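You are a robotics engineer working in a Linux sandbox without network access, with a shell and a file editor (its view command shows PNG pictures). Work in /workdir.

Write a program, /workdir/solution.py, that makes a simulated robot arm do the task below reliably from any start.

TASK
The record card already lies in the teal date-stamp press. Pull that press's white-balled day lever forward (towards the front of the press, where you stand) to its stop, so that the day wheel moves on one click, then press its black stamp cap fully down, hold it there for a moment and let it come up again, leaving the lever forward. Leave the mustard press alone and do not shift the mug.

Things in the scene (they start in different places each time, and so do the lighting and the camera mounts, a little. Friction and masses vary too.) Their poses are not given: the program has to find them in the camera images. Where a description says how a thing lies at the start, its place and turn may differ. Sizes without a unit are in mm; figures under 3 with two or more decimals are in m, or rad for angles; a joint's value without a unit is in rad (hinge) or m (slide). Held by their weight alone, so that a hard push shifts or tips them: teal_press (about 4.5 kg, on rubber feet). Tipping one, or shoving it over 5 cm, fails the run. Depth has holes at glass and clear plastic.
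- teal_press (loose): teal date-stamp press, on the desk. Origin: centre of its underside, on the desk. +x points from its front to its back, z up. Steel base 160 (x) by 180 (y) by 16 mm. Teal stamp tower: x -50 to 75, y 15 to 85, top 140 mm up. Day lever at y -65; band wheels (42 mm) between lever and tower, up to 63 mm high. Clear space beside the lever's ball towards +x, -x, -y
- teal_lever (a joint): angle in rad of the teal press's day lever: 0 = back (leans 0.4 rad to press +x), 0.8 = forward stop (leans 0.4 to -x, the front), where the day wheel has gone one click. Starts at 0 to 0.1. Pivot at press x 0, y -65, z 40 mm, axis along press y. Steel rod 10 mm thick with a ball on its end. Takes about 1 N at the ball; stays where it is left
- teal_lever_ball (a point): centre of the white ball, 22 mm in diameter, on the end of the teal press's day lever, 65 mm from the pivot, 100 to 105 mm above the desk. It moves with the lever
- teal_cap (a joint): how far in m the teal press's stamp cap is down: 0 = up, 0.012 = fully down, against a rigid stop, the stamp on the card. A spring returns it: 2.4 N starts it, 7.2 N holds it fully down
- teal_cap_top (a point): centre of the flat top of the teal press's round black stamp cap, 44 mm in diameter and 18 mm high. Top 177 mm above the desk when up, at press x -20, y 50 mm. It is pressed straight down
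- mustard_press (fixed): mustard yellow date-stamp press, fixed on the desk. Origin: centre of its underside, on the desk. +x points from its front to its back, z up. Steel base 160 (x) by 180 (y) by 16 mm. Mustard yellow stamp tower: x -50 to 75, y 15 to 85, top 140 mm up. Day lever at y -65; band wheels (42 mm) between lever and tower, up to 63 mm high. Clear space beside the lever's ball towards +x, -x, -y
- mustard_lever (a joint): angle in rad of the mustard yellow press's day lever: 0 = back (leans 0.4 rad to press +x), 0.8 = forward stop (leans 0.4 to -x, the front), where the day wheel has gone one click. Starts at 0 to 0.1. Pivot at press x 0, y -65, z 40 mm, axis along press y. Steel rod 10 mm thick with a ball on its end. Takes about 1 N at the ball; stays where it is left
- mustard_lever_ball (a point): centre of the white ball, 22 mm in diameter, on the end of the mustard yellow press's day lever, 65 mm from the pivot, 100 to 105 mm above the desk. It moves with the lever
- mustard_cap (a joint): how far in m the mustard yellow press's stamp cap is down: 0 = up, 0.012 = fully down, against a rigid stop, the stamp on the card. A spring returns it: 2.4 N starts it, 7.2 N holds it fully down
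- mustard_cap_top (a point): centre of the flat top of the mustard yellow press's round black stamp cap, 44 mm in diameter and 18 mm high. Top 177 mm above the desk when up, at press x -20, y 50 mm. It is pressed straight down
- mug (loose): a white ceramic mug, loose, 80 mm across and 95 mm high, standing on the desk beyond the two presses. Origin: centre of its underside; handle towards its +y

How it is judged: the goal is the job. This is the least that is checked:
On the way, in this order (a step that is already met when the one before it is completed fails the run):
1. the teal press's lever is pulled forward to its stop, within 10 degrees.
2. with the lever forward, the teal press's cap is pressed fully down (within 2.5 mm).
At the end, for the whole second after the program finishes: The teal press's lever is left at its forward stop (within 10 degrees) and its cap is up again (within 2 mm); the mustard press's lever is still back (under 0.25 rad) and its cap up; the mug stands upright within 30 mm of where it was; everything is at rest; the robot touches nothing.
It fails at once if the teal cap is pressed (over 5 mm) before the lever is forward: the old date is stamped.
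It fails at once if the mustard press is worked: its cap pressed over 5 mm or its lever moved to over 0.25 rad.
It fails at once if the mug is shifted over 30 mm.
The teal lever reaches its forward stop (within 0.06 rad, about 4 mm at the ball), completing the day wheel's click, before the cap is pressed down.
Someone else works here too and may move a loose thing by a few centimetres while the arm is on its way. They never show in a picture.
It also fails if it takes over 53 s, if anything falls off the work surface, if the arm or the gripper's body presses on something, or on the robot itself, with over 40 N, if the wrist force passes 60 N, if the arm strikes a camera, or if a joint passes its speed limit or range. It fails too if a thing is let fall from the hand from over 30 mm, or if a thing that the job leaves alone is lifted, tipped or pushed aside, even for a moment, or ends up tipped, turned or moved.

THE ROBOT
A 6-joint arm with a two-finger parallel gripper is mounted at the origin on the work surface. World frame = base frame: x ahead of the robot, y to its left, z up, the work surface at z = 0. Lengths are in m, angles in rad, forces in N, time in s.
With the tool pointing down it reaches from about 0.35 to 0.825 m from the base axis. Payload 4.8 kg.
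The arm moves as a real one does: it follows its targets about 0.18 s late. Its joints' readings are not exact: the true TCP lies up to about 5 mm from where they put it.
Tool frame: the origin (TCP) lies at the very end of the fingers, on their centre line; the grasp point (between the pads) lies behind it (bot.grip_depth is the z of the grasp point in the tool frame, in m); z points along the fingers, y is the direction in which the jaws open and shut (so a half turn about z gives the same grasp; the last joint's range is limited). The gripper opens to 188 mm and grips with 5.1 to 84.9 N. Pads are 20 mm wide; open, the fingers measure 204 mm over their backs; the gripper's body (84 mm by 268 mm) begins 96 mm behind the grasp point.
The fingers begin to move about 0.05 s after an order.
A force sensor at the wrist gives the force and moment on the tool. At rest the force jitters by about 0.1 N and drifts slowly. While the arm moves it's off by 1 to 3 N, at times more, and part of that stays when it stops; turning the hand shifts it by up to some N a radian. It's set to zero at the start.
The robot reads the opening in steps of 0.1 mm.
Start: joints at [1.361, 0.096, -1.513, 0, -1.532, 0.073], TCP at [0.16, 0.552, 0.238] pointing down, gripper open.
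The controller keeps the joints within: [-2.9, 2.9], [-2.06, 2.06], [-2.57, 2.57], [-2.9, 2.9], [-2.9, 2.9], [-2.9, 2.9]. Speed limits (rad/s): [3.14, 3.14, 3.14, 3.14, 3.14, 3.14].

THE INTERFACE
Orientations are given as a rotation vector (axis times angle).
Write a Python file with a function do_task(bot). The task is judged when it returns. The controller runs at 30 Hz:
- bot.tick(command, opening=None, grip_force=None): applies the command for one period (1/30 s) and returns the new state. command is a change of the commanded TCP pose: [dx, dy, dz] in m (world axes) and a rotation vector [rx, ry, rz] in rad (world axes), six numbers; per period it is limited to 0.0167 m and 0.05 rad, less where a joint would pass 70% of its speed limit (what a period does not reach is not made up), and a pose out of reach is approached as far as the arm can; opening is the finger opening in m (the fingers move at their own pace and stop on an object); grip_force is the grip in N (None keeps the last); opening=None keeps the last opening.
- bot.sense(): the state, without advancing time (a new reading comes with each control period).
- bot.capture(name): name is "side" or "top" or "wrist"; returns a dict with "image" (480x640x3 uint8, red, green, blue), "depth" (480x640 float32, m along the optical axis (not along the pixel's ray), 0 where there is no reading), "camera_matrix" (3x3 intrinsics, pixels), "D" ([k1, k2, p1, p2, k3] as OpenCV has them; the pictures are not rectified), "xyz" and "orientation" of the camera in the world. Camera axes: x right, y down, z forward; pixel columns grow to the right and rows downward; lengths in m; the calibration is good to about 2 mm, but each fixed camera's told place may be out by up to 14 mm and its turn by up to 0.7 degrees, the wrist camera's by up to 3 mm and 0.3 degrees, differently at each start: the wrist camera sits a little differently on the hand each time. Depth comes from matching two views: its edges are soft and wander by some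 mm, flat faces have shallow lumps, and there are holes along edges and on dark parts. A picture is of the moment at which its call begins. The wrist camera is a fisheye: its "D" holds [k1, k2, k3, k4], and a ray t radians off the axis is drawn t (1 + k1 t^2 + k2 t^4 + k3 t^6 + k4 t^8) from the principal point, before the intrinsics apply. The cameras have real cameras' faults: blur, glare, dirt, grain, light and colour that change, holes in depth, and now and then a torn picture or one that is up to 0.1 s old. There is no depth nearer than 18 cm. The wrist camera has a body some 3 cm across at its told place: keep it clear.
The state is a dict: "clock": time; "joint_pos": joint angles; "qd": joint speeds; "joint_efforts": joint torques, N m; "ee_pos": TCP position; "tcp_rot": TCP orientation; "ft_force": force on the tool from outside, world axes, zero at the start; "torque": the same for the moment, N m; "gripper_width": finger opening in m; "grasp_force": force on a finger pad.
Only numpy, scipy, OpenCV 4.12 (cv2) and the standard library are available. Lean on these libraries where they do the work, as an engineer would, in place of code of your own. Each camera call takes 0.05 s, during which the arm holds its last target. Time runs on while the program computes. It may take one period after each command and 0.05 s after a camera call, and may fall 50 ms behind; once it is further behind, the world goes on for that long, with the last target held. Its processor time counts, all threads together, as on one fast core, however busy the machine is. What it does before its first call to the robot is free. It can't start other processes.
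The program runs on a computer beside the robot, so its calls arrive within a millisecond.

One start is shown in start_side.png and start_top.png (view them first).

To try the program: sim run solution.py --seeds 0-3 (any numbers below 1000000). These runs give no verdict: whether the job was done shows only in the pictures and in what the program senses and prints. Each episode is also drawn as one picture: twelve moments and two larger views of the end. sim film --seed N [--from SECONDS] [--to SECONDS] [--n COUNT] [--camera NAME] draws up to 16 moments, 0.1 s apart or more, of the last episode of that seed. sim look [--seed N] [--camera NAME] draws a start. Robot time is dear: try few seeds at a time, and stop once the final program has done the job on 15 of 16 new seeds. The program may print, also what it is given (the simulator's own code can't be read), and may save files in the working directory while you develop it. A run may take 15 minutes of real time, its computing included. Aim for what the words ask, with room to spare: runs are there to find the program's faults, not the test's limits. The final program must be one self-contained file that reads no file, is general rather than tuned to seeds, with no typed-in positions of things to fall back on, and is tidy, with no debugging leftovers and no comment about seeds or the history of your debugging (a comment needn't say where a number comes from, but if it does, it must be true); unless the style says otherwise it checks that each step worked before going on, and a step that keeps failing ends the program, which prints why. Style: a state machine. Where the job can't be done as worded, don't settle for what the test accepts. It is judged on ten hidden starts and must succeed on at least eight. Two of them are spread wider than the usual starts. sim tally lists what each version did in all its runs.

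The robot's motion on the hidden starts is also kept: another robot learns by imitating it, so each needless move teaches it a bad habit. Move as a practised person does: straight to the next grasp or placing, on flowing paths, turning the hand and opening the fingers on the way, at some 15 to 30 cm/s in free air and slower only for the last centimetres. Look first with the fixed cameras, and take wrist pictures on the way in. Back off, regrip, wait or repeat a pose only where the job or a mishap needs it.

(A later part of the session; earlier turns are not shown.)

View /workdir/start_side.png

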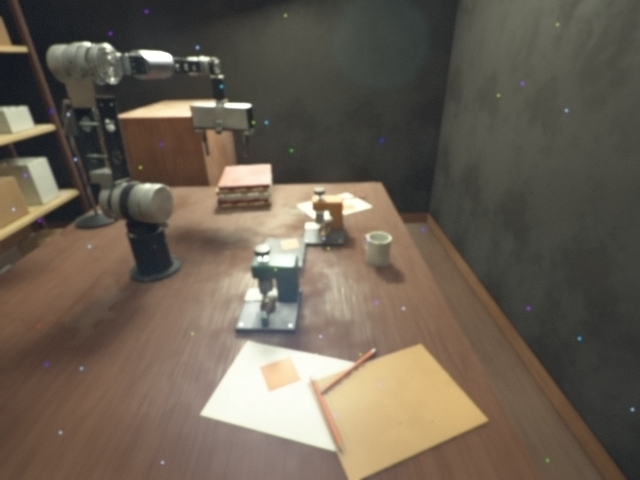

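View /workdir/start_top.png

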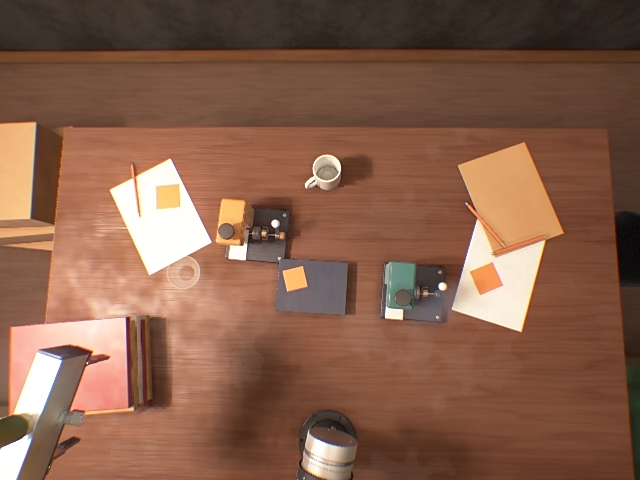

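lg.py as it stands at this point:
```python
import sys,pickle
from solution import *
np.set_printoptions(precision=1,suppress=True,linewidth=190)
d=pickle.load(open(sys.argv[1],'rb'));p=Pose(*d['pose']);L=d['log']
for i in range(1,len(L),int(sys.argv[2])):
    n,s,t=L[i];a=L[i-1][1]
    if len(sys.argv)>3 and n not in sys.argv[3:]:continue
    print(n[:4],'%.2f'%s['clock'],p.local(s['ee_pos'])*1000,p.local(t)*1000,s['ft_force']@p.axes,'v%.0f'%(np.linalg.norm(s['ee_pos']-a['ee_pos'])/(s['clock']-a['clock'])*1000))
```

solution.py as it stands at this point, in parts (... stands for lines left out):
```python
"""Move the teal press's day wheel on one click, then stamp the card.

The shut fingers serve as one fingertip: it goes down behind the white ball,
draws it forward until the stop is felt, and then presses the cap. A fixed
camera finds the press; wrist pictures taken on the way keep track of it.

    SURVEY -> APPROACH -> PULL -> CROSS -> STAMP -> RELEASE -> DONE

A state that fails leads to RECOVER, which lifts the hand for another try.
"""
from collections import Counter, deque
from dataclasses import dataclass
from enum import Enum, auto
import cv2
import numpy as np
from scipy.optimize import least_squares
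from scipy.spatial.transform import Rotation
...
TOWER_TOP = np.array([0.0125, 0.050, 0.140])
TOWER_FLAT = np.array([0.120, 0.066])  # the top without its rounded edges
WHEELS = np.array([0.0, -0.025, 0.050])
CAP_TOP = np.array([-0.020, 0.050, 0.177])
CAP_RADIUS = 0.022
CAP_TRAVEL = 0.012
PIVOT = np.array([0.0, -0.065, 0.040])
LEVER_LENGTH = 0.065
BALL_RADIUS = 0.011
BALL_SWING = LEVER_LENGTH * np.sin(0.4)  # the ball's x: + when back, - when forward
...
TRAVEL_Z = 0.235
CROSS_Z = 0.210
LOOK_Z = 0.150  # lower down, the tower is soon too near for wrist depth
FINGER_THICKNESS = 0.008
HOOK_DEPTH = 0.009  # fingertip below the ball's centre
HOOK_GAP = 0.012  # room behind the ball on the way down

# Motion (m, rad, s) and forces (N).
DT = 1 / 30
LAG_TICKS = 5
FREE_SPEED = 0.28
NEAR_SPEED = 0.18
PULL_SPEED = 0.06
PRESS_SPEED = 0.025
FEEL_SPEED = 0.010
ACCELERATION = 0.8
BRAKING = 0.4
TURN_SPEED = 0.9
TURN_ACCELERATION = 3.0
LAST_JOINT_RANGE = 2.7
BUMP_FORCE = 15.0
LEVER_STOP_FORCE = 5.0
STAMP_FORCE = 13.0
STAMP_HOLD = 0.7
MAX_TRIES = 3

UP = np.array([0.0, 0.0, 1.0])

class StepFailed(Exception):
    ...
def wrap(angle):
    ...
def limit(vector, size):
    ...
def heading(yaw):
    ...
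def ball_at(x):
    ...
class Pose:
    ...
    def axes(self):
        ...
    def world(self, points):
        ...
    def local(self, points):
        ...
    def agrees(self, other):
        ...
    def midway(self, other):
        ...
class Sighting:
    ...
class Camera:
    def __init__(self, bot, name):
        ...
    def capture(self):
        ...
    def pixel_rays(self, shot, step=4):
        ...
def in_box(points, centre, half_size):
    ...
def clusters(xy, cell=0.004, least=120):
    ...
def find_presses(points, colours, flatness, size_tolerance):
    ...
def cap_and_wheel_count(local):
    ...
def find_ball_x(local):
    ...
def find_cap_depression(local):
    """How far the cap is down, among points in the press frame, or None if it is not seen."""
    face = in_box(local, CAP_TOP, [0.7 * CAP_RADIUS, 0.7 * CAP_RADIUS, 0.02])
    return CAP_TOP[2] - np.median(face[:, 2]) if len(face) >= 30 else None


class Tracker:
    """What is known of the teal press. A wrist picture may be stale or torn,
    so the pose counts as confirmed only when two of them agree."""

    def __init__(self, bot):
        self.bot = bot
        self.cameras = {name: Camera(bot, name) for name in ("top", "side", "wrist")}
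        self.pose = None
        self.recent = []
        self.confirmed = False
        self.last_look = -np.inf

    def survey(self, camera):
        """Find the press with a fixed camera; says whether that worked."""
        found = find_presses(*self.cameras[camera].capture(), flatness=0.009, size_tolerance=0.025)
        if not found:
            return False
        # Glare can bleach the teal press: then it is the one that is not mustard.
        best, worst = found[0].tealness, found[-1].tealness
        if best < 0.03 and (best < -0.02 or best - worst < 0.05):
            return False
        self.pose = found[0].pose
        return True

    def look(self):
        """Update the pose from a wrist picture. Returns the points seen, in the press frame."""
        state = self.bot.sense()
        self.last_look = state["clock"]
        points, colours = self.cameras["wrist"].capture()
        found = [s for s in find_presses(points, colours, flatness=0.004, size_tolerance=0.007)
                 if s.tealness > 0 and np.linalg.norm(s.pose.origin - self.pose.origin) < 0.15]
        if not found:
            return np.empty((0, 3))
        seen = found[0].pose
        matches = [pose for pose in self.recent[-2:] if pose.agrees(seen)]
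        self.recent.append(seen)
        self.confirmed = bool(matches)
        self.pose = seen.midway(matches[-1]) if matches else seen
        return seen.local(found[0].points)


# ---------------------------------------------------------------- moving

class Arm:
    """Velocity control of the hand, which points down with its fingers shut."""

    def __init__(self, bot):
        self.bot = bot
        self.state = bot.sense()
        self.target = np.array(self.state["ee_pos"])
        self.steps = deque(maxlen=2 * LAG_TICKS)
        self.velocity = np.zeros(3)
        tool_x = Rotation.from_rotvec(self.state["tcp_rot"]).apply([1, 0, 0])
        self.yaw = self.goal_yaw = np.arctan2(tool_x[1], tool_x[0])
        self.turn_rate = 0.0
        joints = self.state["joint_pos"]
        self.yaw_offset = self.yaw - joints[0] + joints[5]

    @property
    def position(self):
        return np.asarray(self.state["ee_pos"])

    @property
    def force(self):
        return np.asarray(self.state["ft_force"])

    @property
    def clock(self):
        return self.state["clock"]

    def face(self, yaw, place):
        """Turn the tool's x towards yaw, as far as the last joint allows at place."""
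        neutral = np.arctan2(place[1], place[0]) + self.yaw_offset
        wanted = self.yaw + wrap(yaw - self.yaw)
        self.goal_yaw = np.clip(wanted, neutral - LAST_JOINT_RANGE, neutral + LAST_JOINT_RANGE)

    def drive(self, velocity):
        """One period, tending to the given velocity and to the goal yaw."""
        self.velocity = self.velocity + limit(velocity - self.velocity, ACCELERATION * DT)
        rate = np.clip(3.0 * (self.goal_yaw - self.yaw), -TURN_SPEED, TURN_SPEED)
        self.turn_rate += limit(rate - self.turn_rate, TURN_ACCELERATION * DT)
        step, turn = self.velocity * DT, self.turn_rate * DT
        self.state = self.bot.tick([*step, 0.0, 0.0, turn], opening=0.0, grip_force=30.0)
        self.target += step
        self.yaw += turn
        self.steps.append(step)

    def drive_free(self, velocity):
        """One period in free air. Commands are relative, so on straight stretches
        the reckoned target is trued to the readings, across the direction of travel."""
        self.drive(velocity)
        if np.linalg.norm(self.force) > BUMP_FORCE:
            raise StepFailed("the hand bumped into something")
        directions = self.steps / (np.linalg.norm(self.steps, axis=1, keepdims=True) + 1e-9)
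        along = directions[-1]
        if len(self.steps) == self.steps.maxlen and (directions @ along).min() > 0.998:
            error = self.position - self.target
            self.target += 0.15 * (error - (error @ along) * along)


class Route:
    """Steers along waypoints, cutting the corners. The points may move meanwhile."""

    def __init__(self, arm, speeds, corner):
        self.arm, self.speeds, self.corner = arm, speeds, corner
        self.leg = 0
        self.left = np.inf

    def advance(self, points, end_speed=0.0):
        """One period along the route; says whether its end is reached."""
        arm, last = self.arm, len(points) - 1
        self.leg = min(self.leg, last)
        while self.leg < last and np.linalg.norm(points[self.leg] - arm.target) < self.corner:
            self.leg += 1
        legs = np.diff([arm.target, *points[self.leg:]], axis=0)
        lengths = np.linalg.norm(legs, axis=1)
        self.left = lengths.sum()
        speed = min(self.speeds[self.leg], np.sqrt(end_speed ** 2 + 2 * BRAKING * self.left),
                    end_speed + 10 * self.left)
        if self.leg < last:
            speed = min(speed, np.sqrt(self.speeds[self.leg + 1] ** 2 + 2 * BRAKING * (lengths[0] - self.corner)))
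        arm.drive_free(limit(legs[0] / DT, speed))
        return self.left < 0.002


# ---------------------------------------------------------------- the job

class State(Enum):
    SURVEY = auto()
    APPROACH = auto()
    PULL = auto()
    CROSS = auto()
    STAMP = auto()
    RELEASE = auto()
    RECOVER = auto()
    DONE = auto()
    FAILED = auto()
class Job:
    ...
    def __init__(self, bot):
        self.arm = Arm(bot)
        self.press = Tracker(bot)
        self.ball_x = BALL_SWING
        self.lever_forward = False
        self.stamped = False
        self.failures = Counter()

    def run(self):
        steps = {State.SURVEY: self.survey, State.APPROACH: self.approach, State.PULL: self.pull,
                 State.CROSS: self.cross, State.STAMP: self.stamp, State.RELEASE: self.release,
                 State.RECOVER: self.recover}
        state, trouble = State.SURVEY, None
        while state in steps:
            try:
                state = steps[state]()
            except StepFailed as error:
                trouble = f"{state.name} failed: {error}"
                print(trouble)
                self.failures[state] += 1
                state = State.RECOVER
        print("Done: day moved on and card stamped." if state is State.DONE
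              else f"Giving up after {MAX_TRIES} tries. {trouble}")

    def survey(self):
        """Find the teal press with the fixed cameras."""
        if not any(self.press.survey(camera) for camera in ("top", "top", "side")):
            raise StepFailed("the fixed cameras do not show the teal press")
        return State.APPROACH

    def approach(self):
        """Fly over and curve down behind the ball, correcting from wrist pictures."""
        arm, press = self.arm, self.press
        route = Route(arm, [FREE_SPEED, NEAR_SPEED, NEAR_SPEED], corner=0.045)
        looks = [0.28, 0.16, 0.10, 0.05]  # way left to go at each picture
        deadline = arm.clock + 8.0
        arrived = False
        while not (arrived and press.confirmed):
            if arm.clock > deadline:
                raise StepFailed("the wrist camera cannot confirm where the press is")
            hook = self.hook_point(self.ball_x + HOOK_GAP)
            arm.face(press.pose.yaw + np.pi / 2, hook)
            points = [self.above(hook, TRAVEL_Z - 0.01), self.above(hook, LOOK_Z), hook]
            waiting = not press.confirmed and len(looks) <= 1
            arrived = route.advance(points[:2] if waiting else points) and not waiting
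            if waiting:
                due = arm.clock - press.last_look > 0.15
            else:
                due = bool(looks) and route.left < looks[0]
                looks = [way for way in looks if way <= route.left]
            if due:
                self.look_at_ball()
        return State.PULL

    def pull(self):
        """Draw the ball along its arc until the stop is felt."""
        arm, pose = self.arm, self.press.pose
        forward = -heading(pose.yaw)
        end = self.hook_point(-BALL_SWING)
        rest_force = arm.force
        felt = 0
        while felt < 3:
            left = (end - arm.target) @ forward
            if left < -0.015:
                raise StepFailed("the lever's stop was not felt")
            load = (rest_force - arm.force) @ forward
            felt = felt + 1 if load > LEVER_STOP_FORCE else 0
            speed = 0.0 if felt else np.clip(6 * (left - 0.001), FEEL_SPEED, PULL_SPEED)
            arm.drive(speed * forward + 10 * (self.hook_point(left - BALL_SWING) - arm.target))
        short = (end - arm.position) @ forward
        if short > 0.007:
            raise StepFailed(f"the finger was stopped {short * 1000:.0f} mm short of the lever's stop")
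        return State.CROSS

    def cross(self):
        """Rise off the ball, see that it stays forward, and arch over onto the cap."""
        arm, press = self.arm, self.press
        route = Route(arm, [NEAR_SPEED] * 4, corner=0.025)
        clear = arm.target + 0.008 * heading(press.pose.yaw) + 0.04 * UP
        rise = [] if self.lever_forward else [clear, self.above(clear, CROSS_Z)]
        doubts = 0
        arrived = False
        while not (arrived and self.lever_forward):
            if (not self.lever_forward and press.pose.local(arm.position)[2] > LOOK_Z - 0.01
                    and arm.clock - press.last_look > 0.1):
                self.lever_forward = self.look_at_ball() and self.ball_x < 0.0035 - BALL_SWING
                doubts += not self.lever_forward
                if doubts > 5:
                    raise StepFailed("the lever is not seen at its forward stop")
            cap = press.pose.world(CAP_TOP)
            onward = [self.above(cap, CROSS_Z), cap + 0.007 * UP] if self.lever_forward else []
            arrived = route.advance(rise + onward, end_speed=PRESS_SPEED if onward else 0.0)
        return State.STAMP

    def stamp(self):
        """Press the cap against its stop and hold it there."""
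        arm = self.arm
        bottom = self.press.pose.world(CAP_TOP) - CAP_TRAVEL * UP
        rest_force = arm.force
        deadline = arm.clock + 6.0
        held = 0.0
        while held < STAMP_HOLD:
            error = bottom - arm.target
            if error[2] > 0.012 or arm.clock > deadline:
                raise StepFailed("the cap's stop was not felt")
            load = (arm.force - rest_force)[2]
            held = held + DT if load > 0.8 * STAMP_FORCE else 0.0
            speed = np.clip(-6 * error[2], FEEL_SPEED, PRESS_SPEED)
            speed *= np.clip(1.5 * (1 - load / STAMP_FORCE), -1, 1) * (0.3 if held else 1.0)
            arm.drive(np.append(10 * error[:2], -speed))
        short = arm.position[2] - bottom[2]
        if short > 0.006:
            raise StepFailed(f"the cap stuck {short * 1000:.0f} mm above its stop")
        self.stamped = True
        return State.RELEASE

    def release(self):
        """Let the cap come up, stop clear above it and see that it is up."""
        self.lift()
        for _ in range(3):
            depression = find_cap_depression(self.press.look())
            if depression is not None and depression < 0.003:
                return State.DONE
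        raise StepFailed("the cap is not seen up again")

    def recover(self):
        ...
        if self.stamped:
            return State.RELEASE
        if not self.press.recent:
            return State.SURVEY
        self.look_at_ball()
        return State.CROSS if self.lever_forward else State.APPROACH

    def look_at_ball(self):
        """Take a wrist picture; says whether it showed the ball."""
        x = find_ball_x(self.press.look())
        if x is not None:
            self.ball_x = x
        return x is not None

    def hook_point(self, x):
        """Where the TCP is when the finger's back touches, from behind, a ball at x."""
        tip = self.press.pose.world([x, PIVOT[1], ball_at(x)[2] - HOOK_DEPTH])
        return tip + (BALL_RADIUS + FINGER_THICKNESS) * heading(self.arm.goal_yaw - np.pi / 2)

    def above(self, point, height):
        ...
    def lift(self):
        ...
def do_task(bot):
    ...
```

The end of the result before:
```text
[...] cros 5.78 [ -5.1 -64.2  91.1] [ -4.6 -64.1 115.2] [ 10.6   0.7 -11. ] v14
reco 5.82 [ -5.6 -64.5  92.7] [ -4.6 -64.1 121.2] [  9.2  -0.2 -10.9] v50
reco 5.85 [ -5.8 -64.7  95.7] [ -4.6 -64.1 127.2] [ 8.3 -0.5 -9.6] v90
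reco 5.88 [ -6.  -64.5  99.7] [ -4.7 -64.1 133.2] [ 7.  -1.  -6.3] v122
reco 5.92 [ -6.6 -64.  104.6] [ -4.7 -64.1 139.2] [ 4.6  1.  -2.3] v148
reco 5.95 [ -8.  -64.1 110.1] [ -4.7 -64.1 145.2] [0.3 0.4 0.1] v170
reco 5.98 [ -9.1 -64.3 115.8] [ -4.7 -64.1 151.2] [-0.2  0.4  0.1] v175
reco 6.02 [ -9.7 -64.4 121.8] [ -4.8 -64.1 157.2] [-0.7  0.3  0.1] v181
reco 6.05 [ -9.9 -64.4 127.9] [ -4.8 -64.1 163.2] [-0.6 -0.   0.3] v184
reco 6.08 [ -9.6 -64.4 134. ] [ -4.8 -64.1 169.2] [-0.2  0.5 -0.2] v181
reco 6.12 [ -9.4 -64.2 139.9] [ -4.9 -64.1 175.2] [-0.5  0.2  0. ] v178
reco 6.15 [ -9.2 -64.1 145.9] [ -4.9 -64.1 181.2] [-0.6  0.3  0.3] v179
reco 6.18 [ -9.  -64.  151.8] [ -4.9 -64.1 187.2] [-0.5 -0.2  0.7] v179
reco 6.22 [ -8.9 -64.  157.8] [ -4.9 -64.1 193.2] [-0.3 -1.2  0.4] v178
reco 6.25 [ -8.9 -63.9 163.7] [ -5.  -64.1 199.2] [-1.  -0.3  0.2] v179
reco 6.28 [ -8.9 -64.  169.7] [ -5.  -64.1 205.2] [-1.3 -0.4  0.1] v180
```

```bash
cd /workdir; python3 - <<'E'
s=open('solution.py').read()
def rep(a,b):
    global s
    assert s.count(a)==1,a
    s=s.replace(a,b)
rep("LAG_TICKS = 5\n","PICTURE_TIME = 0.05\nLAG_TICKS = 5\n")
rep("LEVER_STOP_FORCE = 5.0","LEVER_STOP_FORCE = 4.0")
rep('''        self.velocity = np.zeros(3)
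        tool_x''','''        self.velocity = np.zeros(3)
        self.extra_time = []
        tool_x''')
rep('''    def drive(self, velocity):
''','''    def bridge_picture(self):
        """The target stands still during a picture: make that up in the periods around it."""
        self.extra_time = [PICTURE_TIME / 2] * 2

    def drive(self, velocity):
''')
rep('''        step, turn = self.velocity * DT, self.turn_rate * DT
''','''        period = DT + (self.extra_time.pop() if self.extra_time else 0.0)
        step, turn = self.velocity * period, self.turn_rate * period
''')
rep("TURN_SPEED = 0.9","TURN_SPEED = 0.8")
rep('''            arrived = route.advance(points[:2] if waiting else points) and not waiting
            if waiting''','''            if waiting''')
rep('''            if due:
                self.look_at_ball()
''','''            if due:
                arm.bridge_picture()
            arrived = route.advance(points[:2] if waiting else points) and not waiting
            if due:
                self.look_at_ball()
''')
rep('''until the stop is felt."""''','''until the stop is felt, then ease off it."""''')
rep('''        rest_force = arm.force
        felt = 0
        while felt < 3:''','''        forces = [arm.force]
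        felt = 0
        while felt < 3:''')
rep('''            load = (rest_force - arm.force) @ forward
''','''            rest_force = np.median(forces[:2 * LAG_TICKS], axis=0)  # before the finger meets the ball
            load = (rest_force - arm.force) @ forward
''')
rep('''        short = (end - arm.position) @ forward
''','''            forces.append(arm.force)
        short = (end - arm.position) @ forward
        while (end - arm.target) @ forward < short + HOOK_GAP:
            arm.drive(-PULL_SPEED * forward)
''')
rep("np.clip(6 * (left - 0.001), FEEL_SPEED","np.clip(6 * left, FEEL_SPEED")
rep("arm.target + 0.008 * heading","arm.target + 0.004 * heading")
a=s.index("            if (not self.lever_forward and press.pose");b=s.index("        return State.STAMP")
s=s[:a]+'''            due = (not self.lever_forward and arm.clock - press.last_look > 0.1
                   and press.pose.local(arm.position)[2] > LOOK_Z - 0.015)
            if due:
                arm.bridge_picture()
            cap = press.pose.world(CAP_TOP)
            onward = [self.above(cap, CROSS_Z), cap + 0.007 * UP] if self.lever_forward else []
            arrived = route.advance(rise + onward, end_speed=PRESS_SPEED) and self.lever_forward
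            if due:
                self.lever_forward = self.look_at_ball() and self.ball_x < 0.0035 - BALL_SWING
                doubts += not self.lever_forward
                if doubts > 5:
                    raise StepFailed("the lever is not seen at its forward stop")
'''+s[b:]
rep("while not (arrived and self.lever_forward):","while not arrived:")
open('solution.py','w').write(s)
E
cat solution.py tail.py > dev.py; sim run dev.py --seeds 1,3;python3 lg.py data/r_393874.pkl 1 | sed -n 80,135p | awk '{printf "%s ",$NF}';python3 lg.py data/r_393874.pkl 2 | sed -n '84,$p'
```

```text
seed 1: ran (12.05 s)
  peaks (forces smoothed over 0.04 s; joint_speed as a share of its limit): {'wrist_N': 16.51, 'joint_speed': 0.37}
  printed:
    survey end 0.00 [-44.3 809.6 237.7] F [0. 0. 0.] peak 0.0 q6 0.07 (array([ 430. , -210.6,   -2.4]), 16)
       look 2.92 [ 36.3 108.8 228. ] MISS
       look 3.30 [ 45.8  29.1 225.5] [ 437.4 -233.1   -1.7] 13.5 False ball None cap -0.2
       look 3.68 [ 54.9 -32.5 200.2] [ 438.  -234.3   -1.9] 13.3 True ball None cap -0.1
       look 3.97 [ 58.3 -52.  156.7] [ 437.1 -234.1   -2.2] 12.5 True ball 23.1 cap None
    approach end 4.35 [ 55.2 -64.6  99.9] F [ 0.8  0.5 -0.2] peak 4.0 q6 -2.25 
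    pull end 6.22 [ -4.2 -67.1  90.3] F [0.3 1.  0.2] peak 9.5 q6 -2.30 
       look 6.82 [ 15.2 -67.2 146. ] [ 436.9 -234.8   -2.3] 12.7 True ball -24.7 cap None
    cross end 7.97 [-19.4  51.  198.5] F [0.3 0.8 0.5] peak 7.1 q6 -2.15 
    stamp end 9.87 [-20.1  49.9 164.4] F [-1.7  6.7 15.2] peak 16.9 q6 -2.14 
       look 10.70 [-20.1  47.9 228.8] [ 435.2 -233.2   -1.7] 13.0 True ball -25.0 cap -0.2
    release end 10.70 [-20.1  47.9 228.8] F [0.6 0.6 0.6] peak 16.9 q6 -2.14 
    Done: day moved on and card stamped.
    data/r_393874.pkl
seed 3: ran (12.18 s)
  peaks (forces smoothed over 0.04 s; joint_speed as a share of its limit): {'wrist_N': 14.87, 'joint_speed': 0.23}
  printed:
    survey end 0.00 [-468.6  600.3  227.1] F [0. 0. 0.] peak 0.0 q6 0.07 (array([ 483. , -135.7,    8.2]), -13)
       look 2.78 [-55.6  73.8 226.1] MISS
       look 3.20 [ 19.1 -20.5 236.2] [ 480.6 -130.7   -2.4] -11.7 False ball 17.0 cap -0.3
       look 3.65 [ 56.4 -66.2 206. ] [ 481.7 -131.4   -2.7] -11.5 True ball 17.3 cap -0.4
       look 3.93 [ 54.5 -65.9 156. ] [ 481.1 -131.4   -2.7] -12.4 True ball 19.0 cap None
    approach end 4.28 [ 51.6 -65.7 102.3] F [ 0.3  0.  -0.8] peak 4.0 q6 -1.67 
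    pull end 6.35 [ -6.  -64.9  89.7] F [-0.1  0.6 -0.9] peak 7.8 q6 -1.68 
       look 6.95 [ 13.6 -65.2 145.8] [ 480.3 -131.6   -2.7] -12.2 True ball -24.7 cap None
    cross end 8.10 [-20.   52.9 196.6] F [ 0.1  0.1 -0.3] peak 5.6 q6 -1.44 
    stamp end 10.00 [-20.3  51.4 164.8] F [-1.4  4.7 13.8] peak 15.0 q6 -1.44 
       look 10.83 [-19.5  48.8 229.2] [ 480.5 -129.8   -2.4] -11.2 True ball None cap -0.5
    release end 10.83 [-19.5  48.8 229.2] F [-0.3  0.2  0.1] peak 15.0 q6 -1.44 
    Done: day moved on and card stamped.
    data/r_424415.pkl
seed 1 drawn, picture: /workdir/pics/film_13_1.png
seed 3 drawn, picture: /workdir/pics/film_13_3.png
2 run
v279 v279 v278 v279 v279 v278 v290 v311 v300 v287 v281 v276 v270 v260 v245 v238 v225 v196 v161 v169 v175 v177 v172 v169 v175 v178 v170 v167 v158 v173 v188 v187 v181 v187 v183 v161 v162 v165 v155 v140 v123 v106 v89 v72 v55 v43 v36 v36 v52 v72 v76 v63 v53 v37 v43 v41 pull 5.85 [ -3.6 -67.1  91.4] [ -6.5 -65.6  90.9] [6.1 2.9 4.1] v2
pull 5.92 [ -3.7 -67.1  91.4] [ -6.5 -65.6  90.9] [7.1 3.  4.2] v1
pull 5.98 [ -3.7 -67.1  91.4] [ -3.8 -65.6  90.9] [7.5 3.2 4.3] v0
pull 6.05 [ -3.7 -67.2  91.4] [  0.2 -65.6  90.9] [7.7 3.5 4.3] v0
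pull 6.12 [ -3.7 -67.2  91.4] [  4.2 -65.6  90.9] [7.2 3.3 4.1] v0
pull 6.18 [ -3.2 -67.6  91. ] [  8.2 -65.5  90.9] [1.5 0.8 2.1] v18
cros 6.25 [ -2.2 -67.5  89.7] [ 12.  -65.5  91.8] [ 0.5  0.8 -0.3] v25
cros 6.32 [ -0.6 -67.   89.6] [ 14.8 -65.5  96. ] [-0.2  0.8 -0.6] v27
cros 6.38 [  3.2 -67.9  90.7] [ 16.3 -65.5 103.6] [ 0.5  0.6 -1.2] v69
cros 6.45 [  7.2 -68.4  94.1] [ 16.3 -65.5 114.4] [ 1.2  0.2 -1.3] v85
cros 6.52 [ 10.8 -68.4 100.1] [ 16.1 -65.5 126.4] [0.7 0.2 0.1] v109
cros 6.58 [ 13.3 -68.  106.7] [ 15.8 -65.5 138.4] [ 0.8  0.8 -1.1] v108
cros 6.65 [ 14.9 -67.9 116.5] [ 15.5 -65.5 150.4] [ 0.9  0.  -0.8] v162
cros 6.72 [ 15.7 -68.  128.2] [ 15.3 -65.5 162.4] [-0.2 -0.5  0.6] v177
cros 6.78 [ 15.8 -68.  139.9] [ 14.9 -66.1 174.4] [ 0.   1.1 -0.5] v176
cros 6.90 [ 15.6 -67.7 161.2] [ 14.5 -65.9 194.8] [0.6 0.6 0. ] v184
cros 6.97 [ 15.5 -67.7 172.4] [ 13.8 -63.9 205. ] [0.3 1.  0.5] v161
cros 7.03 [ 14.9 -67.1 183.6] [ 12.3 -59.3 212.7] [1.2 0.4 0.1] v170
cros 7.10 [ 14.4 -66.2 194.3] [ 10.3 -52.3 217.7] [0.6 0.7 0.7] v156
cros 7.17 [ 12.7 -62.8 203.4] [  7.6 -43.3 219.9] [0.1 0.4 0.6] v148
cros 7.23 [ 11.5 -57.  211.5] [  4.5 -32.3 219.3] [ 0.4 -0.2 -0.2] v154
cros 7.30 [ 10.8 -50.1 217.7] [  1.2 -20.8 218. ] [ 1.2 -1.2  1.5] v143
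cros 7.37 [  7.9 -40.2 219.3] [ -2.1  -9.3 216.6] [0.  0.1 0.8] v159
cros 7.43 [  4.9 -29.5 219.5] [ -5.4   2.1 215.3] [1.1 0.4 0.7] v168
cros 7.50 [  1.8 -18.4 219. ] [ -8.7  13.6 214. ] [0.7 0.1 1. ] v175
cros 7.57 [ -1.4  -7.  218. ] [-11.8  25.1 212.8] [ 0.1  0.2 -0.2] v177
cros 7.63 [ -4.6   4.4 216.9] [-14.9  36.1 210.9] [0.2 0.6 0. ] v179
cros 7.70 [ -7.9  15.8 215.6] [-17.5  44.7 206.1] [0.5 0.2 0.6] v179
cros 7.77 [-11.7  27.1 213.5] [-19.2  50.3 199.6] [ 0.6 -0.1  1.4] v183
cros 7.83 [-16.4  38.4 209.7] [-19.9  52.6 192.5] [-0.   1.5  1.5] v195
cros 7.90 [-17.5  46.8 204.4] [-19.7  51.8 186.8] [0.4 0.9 0.4] v141
cros 7.97 [-18.4  50.4 198.2] [-19.   49.6 184. ] [0.5 0.7 0.5] v100
stam 8.03 [-19.   51.2 191.9] [-19.   49.4 182.3] [ 0.3  1.4 -0.8] v92
stam 8.10 [-18.9  51.1 187.9] [-19.   49.4 180.7] [ 0.1  0.8 -0. ] v50
stam 8.17 [-18.5  50.9 185.3] [-19.   49.4 179. ] [ 0.9  0.5 -0.2] v37
stam 8.23 [-18.3  50.7 183.3] [-19.   49.4 177.3] [ 0.8  1.  -0.3] v29
stam 8.30 [-18.4  50.2 181.2] [-19.   49.4 175.7] [0.6 0.8 0.6] v34
stam 8.37 [-18.7  49.8 178.9] [-19.   49.4 174. ] [0.4 0.6 0.3] v36
stam 8.43 [-18.9  49.5 176.7] [-19.   49.4 172.3] [0.9 0.8 0. ] v33
stam 8.50 [-19.   49.4 175. ] [-19.   49.4 170.7] [0.9 1.7 2.8] v23
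stam 8.57 [-19.   49.4 173.1] [-19.   49.4 169. ] [1.  2.7 3.1] v29
stam 8.63 [-19.1  49.4 171.3] [-19.   49.4 167.5] [1.2 3.6 4.2] v27
stam 8.70 [-19.1  49.3 169.5] [-19.   49.4 166.5] [1.4 4.  4.5] v27
stam 8.77 [-19.1  49.3 167.9] [-19.   49.4 165.8] [1.8 4.2 5.4] v23
stam 8.83 [-19.1  49.3 166.7] [-19.   49.4 165.2] [1.8 4.7 5.9] v17
stam 8.90 [-19.1  49.3 165.8] [-19.   49.4 164.6] [1.6 4.9 6.2] v12
stam 8.97 [-19.1  49.3 165.1] [-19.   49.4 164.1] [1.6 4.9 6.5] v10
stam 9.03 [-19.1  49.3 164.5] [-19.   49.4 163.5] [1.7 4.8 6.6] v9
stam 9.10 [-19.1  49.3 164.3] [-19.   49.4 163.1] [0.9 5.8 9.9] v1
stam 9.17 [-19.1  49.3 164.2] [-19.   49.4 162.8] [ 0.5  6.1 11.9] v1
stam 9.23 [-19.1  49.3 164.2] [-19.   49.4 162.8] [ 0.3  6.7 13.7] v0
stam 9.30 [-19.1  49.3 164.2] [-19.   49.4 162.8] [ 0.2  6.9 14.7] v0
stam 9.37 [-19.1  49.3 164.2] [-19.   49.4 162.9] [ 0.1  6.9 15.2] v0
stam 9.43 [-19.1  49.3 164.2] [-19.   49.4 162.9] [ 0.1  7.1 15.2] v0
stam 9.50 [-19.1  49.3 164.2] [-19.   49.4 162.9] [-0.1  7.2 15.2] v0
stam 9.57 [-19.1  49.3 164.2] [-19.   49.4 163. ] [-0.1  6.9 15.3] v0
stam 9.63 [-19.1  49.3 164.2] [-19.   49.4 163. ] [ 0.2  7.1 15.1] v0
stam 9.70 [-19.1  49.3 164.2] [-19.   49.4 163.1] [-0.2  7.1 15.3] v0
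stam 9.77 [-19.1  49.3 164.2] [-19.   49.4 163.1] [ 0.   7.  15.3] v0
stam 9.83 [-19.1  49.3 164.2] [-19.   49.4 163.1] [-0.   7.1 15.2] v0
rele 9.90 [-19.1  49.3 164.2] [-19.   49.4 164.1] [-0.1  7.  15.3] v0
rele 9.97 [-19.1  49.3 164.2] [-19.   49.4 168.5] [-0.1  7.  15.3] v0
rele 10.03 [-19.1  49.3 164.2] [-19.   49.4 176.6] [ 0.1  7.  15.2] v0
rele 10.10 [-19.2  49.4 164.5] [-19.   49.4 187.9] [3.3 3.9 4.7] v8
rele 10.17 [-19.2  49.3 168.7] [-19.   49.3 199.9] [3.  4.1 4.8] v81
rele 10.23 [-19.3  49.1 176.3] [-19.1  49.3 211.9] [2.1 1.8 1.4] v129
rele 10.30 [-20.1  48.3 187. ] [-19.1  49.3 221.7] [ 1.3 -1.  -0.1] v169
rele 10.37 [-20.1  48.  198.4] [-19.1  49.3 227.9] [1.  0.1 0.8] v167
rele 10.43 [-20.   47.8 208.7] [-19.1  49.3 230.9] [0.7 0.5 1.4] v152
rele 10.50 [-19.9  47.8 217.3] [-19.1  49.3 232.5] [1.2 0.2 0.7] v118
rele 10.57 [-19.9  47.8 223.1] [-19.1  49.3 233. ] [0.8 0.7 0.1] v78
rele 10.63 [-20.   47.9 226.7] [-19.1  49.3 233. ] [1.  0.5 0.1] v48
rele 10.70 [-20.1  47.9 228.8] [-19.1  49.3 233. ] [0.7 0.5 0.6] v26
```

```bash
cd /workdir; sim film --seed 1 --from 4.2 --to 11 --n 16 --camera wrist
```

View /workdir/pics/film_13_1.png

```text
picture: /workdir/pics/part_0_1.png
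```

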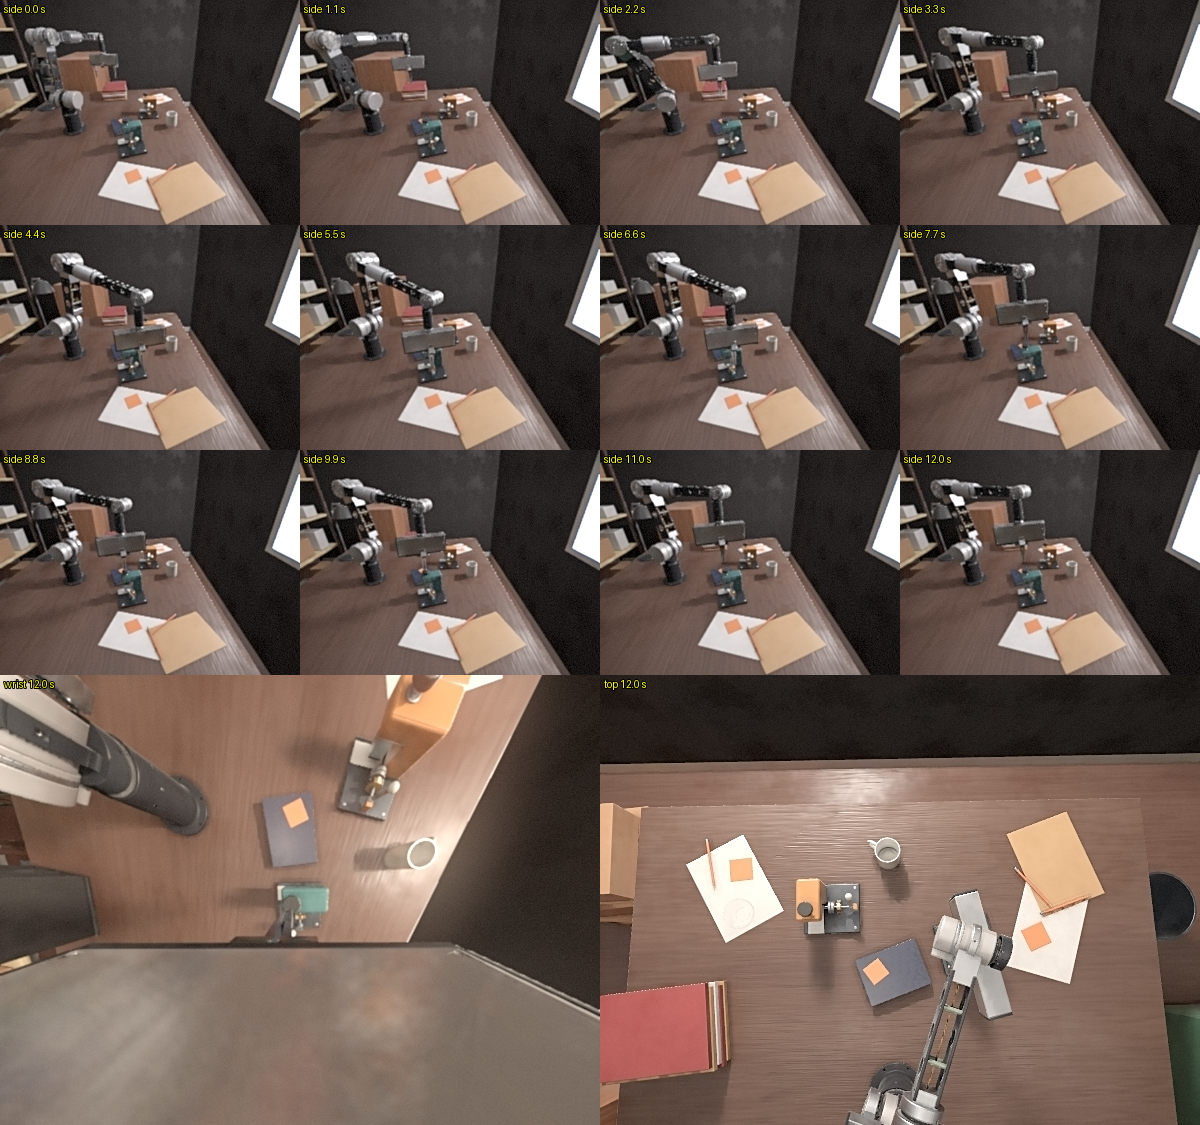

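View /workdir/pics/part_0_1.png

```bash
cd /workdir; python3 - <<'E'
s=open('solution.py').read()
def rep(a,b):
    global s
    assert s.count(a)==1,a
    s=s.replace(a,b)
def span(a,b,new):
    global s
    i=s.index(a);j=s.index(b,i);s=s[:i]+new+s[j:]
rep("PULL -> CROSS","PULL -> RISE -> CROSS")
rep("    CROSS = auto()","    RISE = auto()\n    CROSS = auto()")
rep('''State.CROSS: self.cross, State.STAMP: self.stamp, State.RELEASE: self.release,
                 State.RECOVER''','''State.RISE: self.rise, State.CROSS: self.cross, State.STAMP: self.stamp,
                 State.RELEASE: self.release, State.RECOVER''')
rep("LAST_JOINT_RANGE = 2.7\n","LAST_JOINT_RANGE = 2.7\nBASE_CLEARANCE = 0.43\n")
rep("        self.ball_x = BALL_SWING\n","")
span("        found = [s for s in find_presses(points","\n\n# ---------------------------------------------------------------- moving",'''        found = [s for s in find_presses(points, colours, flatness=0.004, size_tolerance=0.007)
                 if s.tealness > (0.0 if np.linalg.norm(s.pose.origin - self.pose.origin) < 0.12 else 0.06)]
        if not found:
            return self.pose.local(in_box(points, self.pose.origin, 0.2))
        seen = found[0].pose
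        matches = [pose for pose in self.recent[-2:] if pose.agrees(seen)]
        if matches:
            self.pose = seen.midway(matches[-1])
        elif not self.confirmed:
            self.pose = seen
        self.recent.append(seen)
        self.confirmed = bool(matches)
        return seen.local(found[0].points)
''')
rep('''class Route:
''','''def around_base(start, leg):
    """The leg, turned onto the tangent if it would cut the circle kept clear around the base."""
    distance, length = np.linalg.norm(start[:2]), np.linalg.norm(leg[:2])
    radius = min(BASE_CLEARANCE, distance, np.linalg.norm((start + leg)[:2]))
    inward = np.arctan2(-start[1], -start[0])
    bearing = wrap(np.arctan2(leg[1], leg[0]) - inward)
    tangent = np.arcsin(radius / distance)
    if abs(bearing) >= tangent or length <= distance * np.cos(bearing):
        return leg
    return length * heading(inward + np.copysign(tangent, bearing)) + leg[2] * UP


class Route:
''')
rep("limit(legs[0] / DT, speed)","limit(around_base(arm.target, legs[0]) / DT, speed)")
span("    def approach(self):","    def pull(self):",'''    def approach(self):
        """Fly over, turning the hand, and curve down behind the ball."""
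        def waypoints():
            pose = self.press.pose
            self.arm.face(pose.yaw + np.pi / 2, pose.world(PIVOT))
            hook = self.hook_point(BALL_SWING + HOOK_GAP)
            return [self.above(hook, TRAVEL_Z - 0.01), self.above(hook, LOOK_Z), hook]

        route = Route(self.arm, [FREE_SPEED, NEAR_SPEED, NEAR_SPEED], corner=0.045)
        self.fly(route, waypoints, looks=[0.24, 0.16, 0.10, 0.05])
        return State.PULL

''')
rep("short + HOOK_GAP:","short + 0.008:")
span("    def cross(self):","    def stamp(self):",'''    def rise(self):
        """Rise off the ball and see, on the way up, that it stays at the stop."""
        arm, press = self.arm, self.press
        route = Route(arm, [NEAR_SPEED], end_speed=NEAR_SPEED)
        top = self.above(arm.target + 0.004 * heading(press.pose.yaw), CROSS_Z)
        pulled_at = press.pose
        readings = []
        while not self.lever_forward:
            due = (arm.clock - press.last_look > LOOK_INTERVAL
                   and (press.pose.local(arm.position)[2] > LOOK_Z - 0.015 or route.left < 0.002))
            if due:
                arm.bridge_picture()
            route.advance([top])
            if due:
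                x = find_ball_x(press.look())
                readings.append(x)
                self.lever_forward = x is not None and x < 0.0035 - BALL_SWING
            if len(readings) == 4 and not self.lever_forward:
                # If the ball gives no depth at all, the stop felt on an unmoved press is proof enough.
                if any(x is not None for x in readings) or not (press.confirmed and press.pose.agrees(pulled_at)):
                    raise StepFailed("the lever is not seen at its forward stop")
                self.lever_forward = True
        return State.CROSS

    def cross(self):
        """Arch over to just above the cap."""
        start = self.arm.target.copy()

        def waypoints():
            cap = self.press.pose.world(CAP_TOP)
            return [self.above(start, CROSS_Z), self.above(cap, CROSS_Z), cap + 0.007 * UP]

        self.fly(Route(self.arm, [NEAR_SPEED] * 3, corner=0.025, end_speed=PRESS_SPEED), waypoints, looks=[0.075])
        return State.STAMP

''')
rep("end_speed=NEAR_SPEED)","end_speed=PULL_SPEED)")
rep('''speeds, corner):
        self.arm, self.speeds, self.corner = arm, speeds, corner''','''speeds, corner=0.0, end_speed=0.0):
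        self.arm, self.speeds, self.corner, self.end_speed = arm, speeds, corner, end_speed''')
rep("points, end_speed=0.0):","points):")
rep("np.sqrt(end_speed **","np.sqrt(self.end_speed **")
rep("  end_speed + 10","  self.end_speed + 10")
rep("LAG_TICKS = 5\n","LOOK_INTERVAL = 0.14\nLAG_TICKS = 5\n")
rep("depression < 0.003","depression < 0.002")
rep('''        self.look_at_ball()
        return State.CROSS if''','''        self.press.look()
        return State.CROSS if''')
span("    def look_at_ball(self):","    def hook_point",'''    def fly(self, route, waypoints, looks):
        """Follow a route, with a wrist picture at each distance in looks from its end.
        The last leg is open only while the press's pose is confirmed."""
        arm, press = self.arm, self.press
        deadline = arm.clock + 8.0
        arrived = False
        while not (arrived and press.confirmed):
            if arm.clock > deadline:
                raise StepFailed("the wrist camera cannot confirm where the press is")
            waiting = not press.confirmed and len(looks) <= 1
            if waiting:
                due = arm.clock - press.last_look > LOOK_INTERVAL
            else:
                due = bool(looks) and route.left < looks[0]
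                looks = [way for way in looks if way <= route.left]
            if due:
                arm.bridge_picture()
            arrived = route.advance(waypoints()[:-1] if waiting else waypoints()) and not waiting
            if due:
                press.look()

''')
open('solution.py','w').write(s)
E
sed -i "s/pull cross/pull rise cross/" tail.py
cat solution.py tail.py > dev.py; sim run dev.py --seeds 4-8
```

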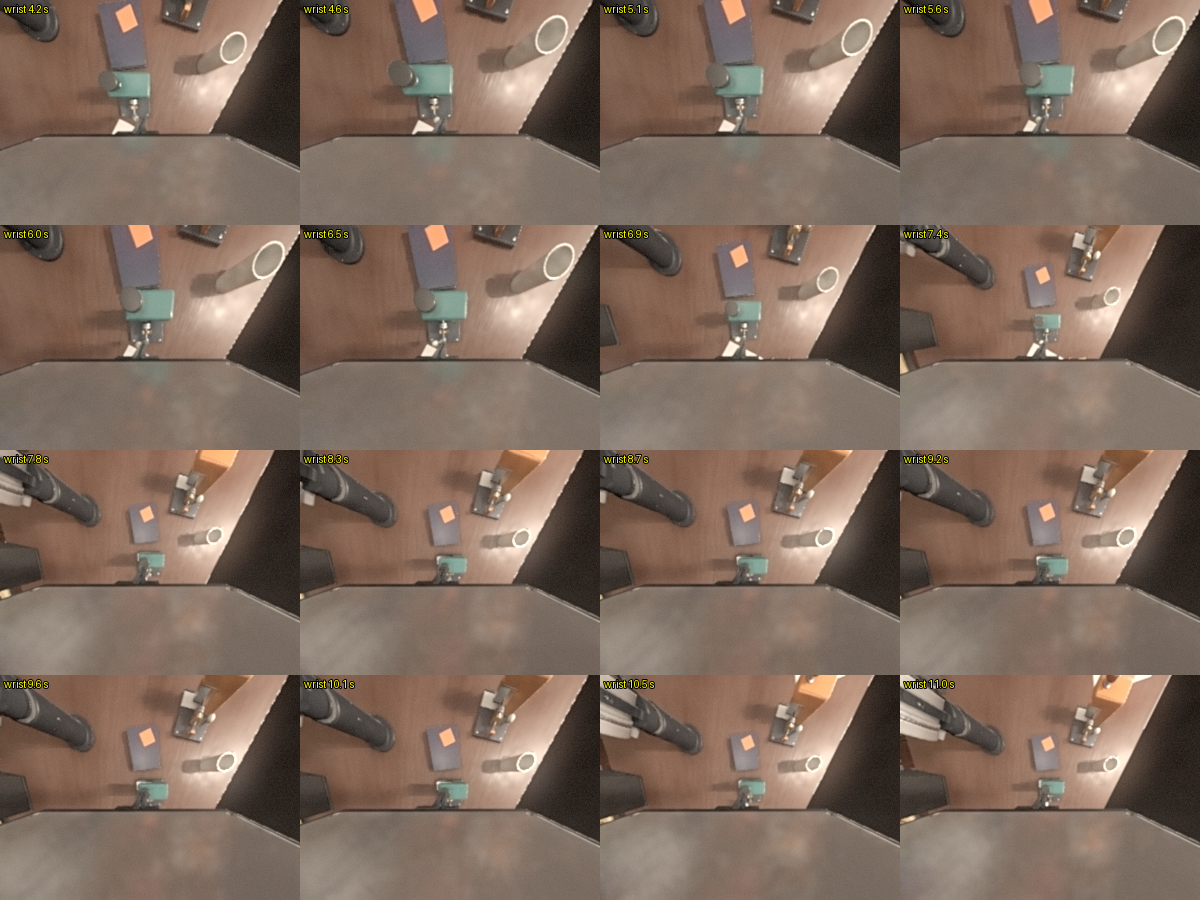

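```text
seed 4: ran (10.55 s)
  peaks (forces smoothed over 0.04 s; joint_speed as a share of its limit): {'wrist_N': 16.46, 'joint_speed': 0.31}
  printed:
    survey end 0.00 [-393.9  352.5  247.5] F [0. 0. 0.] peak 0.0 q6 0.07 (array([575.3, 227.6, -12.2]), 4)
       look 2.12 [-42.6  31.7 226.9] [578.8 223.5  -8.4] 6.1 False ball 20.0 cap -0.6
       look 2.37 [  8.2 -18.7 224.8] [577.7 223.5  -8.5] 5.1 True ball 20.8 cap -0.5
       look 2.75 [ 50.3 -59.4 202.1] [578.7 223.1  -8.6] 5.4 True ball 19.7 cap -0.6
       look 3.03 [ 54.9 -64.2 154.9] [578.9 223.1  -8.3] 5.7 True ball 18.9 cap None
    approach end 3.38 [ 55.3 -66.5 101.4] F [ 1.2  0.1 -0.6] peak 3.4 q6 -1.36 
    pull end 5.25 [ -5.2 -66.8  91.2] F [ 2.1 -1.4  1.5] peak 7.8 q6 -1.33 
       look 6.48 [ -6.5 -15.7 210.2] [578.2 223.8  -8.4] 5.4 True ball None cap -0.5
    cross end 6.97 [-19.1  52.4 196.2] F [ 1.2  0.2 -0.2] peak 3.2 q6 -1.15 
    stamp end 8.43 [-20.6  50.7 169.9] F [-2.6  5.4 15. ] peak 16.4 q6 -1.15 
       look 9.20 [-20.2  47.6 228.6] [577.7 223.   -8.2] 5.6 True ball None cap -0.7
    release end 9.20 [-20.2  47.6 228.6] F [ 0.3 -0.2  0.8] peak 16.4 q6 -1.15 
    Done: day moved on and card stamped.
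    data/r_396570.pkl
seed 5: ran (12.18 s)
  peaks (forces smoothed over 0.04 s; joint_speed as a share of its limit): {'wrist_N': 14.27, 'joint_speed': 0.21}
  printed:
    survey end 0.00 [-623.8  473.5  242.6] F [0. 0. 0.] peak 0.0 q6 0.07 (array([ 575.2, -109.9,   -7.2]), -21)
       look 3.02 [-50.2  17.5 225.3] [ 579.8 -109.    -4.1] -19.2 False ball 24.2 cap -0.2
       look 3.27 [  3.4 -28.3 224.4] [ 579.6 -109.    -4.2] -20.2 True ball 24.6 cap -0.2
       look 3.65 [ 49.2 -61.6 201.8] [ 581.6 -110.    -4.4] -19.1 True ball 21.7 cap -0.1
       look 3.93 [ 55.7 -63.4 155.7] [ 581.4 -110.4   -4.6] -19.7 True ball 22.7 cap None
    approach end 4.28 [ 56.8 -64.8 101.7] F [ 0.3  0.1 -0.4] peak 3.0 q6 -1.47 
    pull end 6.48 [ -7.9 -65.4  90.1] F [ 1.2 -1.1 -1.2] peak 8.4 q6 -1.46 
       look 7.72 [ -5.8 -14.4 211.6] [ 580.1 -109.1   -4.2] -19.3 True ball None cap -0.1
    cross end 8.20 [-20.4  52.8 196.3] F [-0.1  0.7  0.2] peak 4.0 q6 -1.26 
    stamp end 10.00 [-20.3  50.7 166.1] F [-0.4  4.6 13.7] peak 14.6 q6 -1.26 
       look 10.83 [-18.9  47.8 229.4] [ 580.  -108.2   -4. ] -19.5 True ball None cap -0.2
    release end 10.83 [-18.9  47.8 229.4] F [ 0.1 -0.1  0.1] peak 14.5 q6 -1.26 
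    Done: day moved on and card stamped.
    data/r_407981.pkl
seed 6: ran (11.18 s)
  peaks (forces smoothed over 0.04 s; joint_speed as a share of its limit): {'wrist_N': 14.88, 'joint_speed': 0.18}
  printed:
    survey end 0.00 [-424.5  271.6  238.9] F [0. 0. 0.] peak 0.0 q6 0.07 (array([513.5, 195.1,  -3.5]), -13)
       look 2.02 [-57.1   9.3 229.1] [518.9 195.8  -3.7] -10.4 False ball 23.7 cap -0.5
       look 2.27 [ -1.2 -31.7 227.2] [518.9 196.1  -3.9] -11.2 True ball 25.3 cap -0.5
       look 2.65 [ 50.8 -60.4 203.5] [519.4 196.1  -3.8] -11.2 True ball 24.2 cap -0.4
       look 2.90 [ 56.3 -62.8 161.3] [519.2 195.9  -3.6] -11.2 True ball 24.4 cap None
    approach end 3.28 [ 57.2 -64.9 101.9] F [-0.3 -0.1 -0.7] peak 4.7 q6 -1.09 
    pull end 5.35 [ -6.5 -65.7  90.3] F [ 1.4 -2.2  1.2] peak 7.0 q6 -1.03 
       look 6.58 [ -7.6 -14.6 211.7] [519.  195.8  -3.7] -11.2 True ball None cap -0.4
    cross end 7.07 [-18.6  54.9 195.6] F [0.2 1.7 1.2] peak 4.7 q6 -0.85 
    stamp end 9.00 [-19.5  50.5 165.4] F [-2.4  3.9 14.3] peak 15.2 q6 -0.85 
       look 9.83 [-18.4  48.5 230. ] [518.4 196.8  -3.7] -11.2 True ball None cap -0.6
    release end 9.83 [-18.4  48.5 230. ] F [-0.2 -0.   0.4] peak 15.1 q6 -0.85 
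    Done: day moved on and card stamped.
    data/r_431610.pkl
seed 7: ran (11.52 s)
  peaks (forces smoothed over 0.04 s; joint_speed as a share of its limit): {'wrist_N': 15.47, 'joint_speed': 0.35}
  printed:
    survey end 0.00 [-262.3  643.7  231.1] F [0. 0. 0.] peak 0.0 q6 0.07 (array([525.5, -37.2,   4.2]), 10)
       look 2.68 [  0.6  56.8 235.1] [522.2 -34.5  -4.2] 7.4 False ball None cap -0.4
       look 2.93 [ 30.3  -6.9 233. ] [523.9 -34.8  -4.4] 8.7 True ball None cap -0.3
       look 3.28 [ 51.  -55.5 207.8] [523.6 -35.   -4.6] 7.7 True ball 23.1 cap -0.4
       look 3.57 [ 55.7 -62.1 160.6] [524.1 -35.4  -4.5] 7.7 True ball 23.4 cap None
    approach end 3.95 [ 56.4 -65.3 101.5] F [-0.4 -0.4 -0.6] peak 2.7 q6 -1.80 
    pull end 5.88 [ -5.6 -65.9  90.9] F [1.1 0.3 1.9] peak 6.7 q6 -1.82 
       look 7.12 [ -4.9 -14.6 212.1] [522.9 -34.8  -4.3] 7.6 True ball None cap -0.4
    cross end 7.60 [-21.4  52.6 194. ] F [-0.2  1.9  0. ] peak 3.8 q6 -1.60 
    stamp end 9.33 [-20.   50.  166.4] F [-4.8  3.1 14.4] peak 15.9 q6 -1.60 
       look 10.17 [-19.5  48.5 229.8] [522.5 -34.5  -4.2] 7.0 True ball None cap -0.5
    release end 10.17 [-19.5  48.5 229.8] F [-0.2  0.   0.1] peak 15.7 q6 -1.60 
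    Done: day moved on and card stamped.
    data/r_388659.pkl
seed 8: stopped at 1.87 s: the program stopped with an error, or used up its computing time (1.87 s)
  peaks (forces smoothed over 0.04 s; joint_speed as a share of its limit): {'wrist_N': 2.55, 'joint_speed': 0.38}
  printed:
    Traceback (most recent call last):
      File "/workdir/dev.py", line 593, in do_task
        try: j.run()
             ~~~~~^^
      File "/workdir/dev.py", line 395, in run
        state = steps[state]()
      File "/workdir/dev.py", line 582, in g
        try: return f()
                    ~^^
      File "/workdir/dev.py", line 419, in approach
        self.fly(route, waypoints, looks=[0.24, 0.16, 0.10, 0.05])
        ~~~~~~~~^^^^^^^^^^^^^^^^^^^^^^^^^^^^^^^^^^^^^^^^^^^^^^^^^^
      File "/workdir/dev.py", line 544, in fly
        press.look()
        ~~~~~~~~~~^^
      File "/workdir/dev.py", line 590, in look
        print('   look %.2f'%j.arm.clock,p.pose.local(j.arm.position)*1000,*((p.recent[-1].origin*1000,'%.1f'%np.degrees(p.recent[-1].yaw),p.confirmed,'ball',b and round(b*1000,1),'cap',c and round(c*1000,1)) if len(L) else ['MISS']));return L
                                                                              ~~~~~~~~^^^^
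    IndexError: list index out of range
    survey end 0.00 [-264.7  362.8  233.5] F [0. 0. 0.] peak 0.0 q6 0.07 (array([488.4, 248.1,   1.8]), 11)
    approach end 1.82 [-26.5  44.1 228.2] F [ 0.5 -0.   0.9] peak 3.7 q6 -1.13 
    data/r_429804.pkl
seed 4 drawn, picture: /workdir/pics/film_18_4.png
seed 5 drawn, picture: /workdir/pics/film_18_5.png
seed 6 drawn, picture: /workdir/pics/film_18_6.png
seed 7 drawn, picture: /workdir/pics/film_18_7.png
seed 8 drawn, picture: /workdir/pics/film_18_8.png
5 run
```

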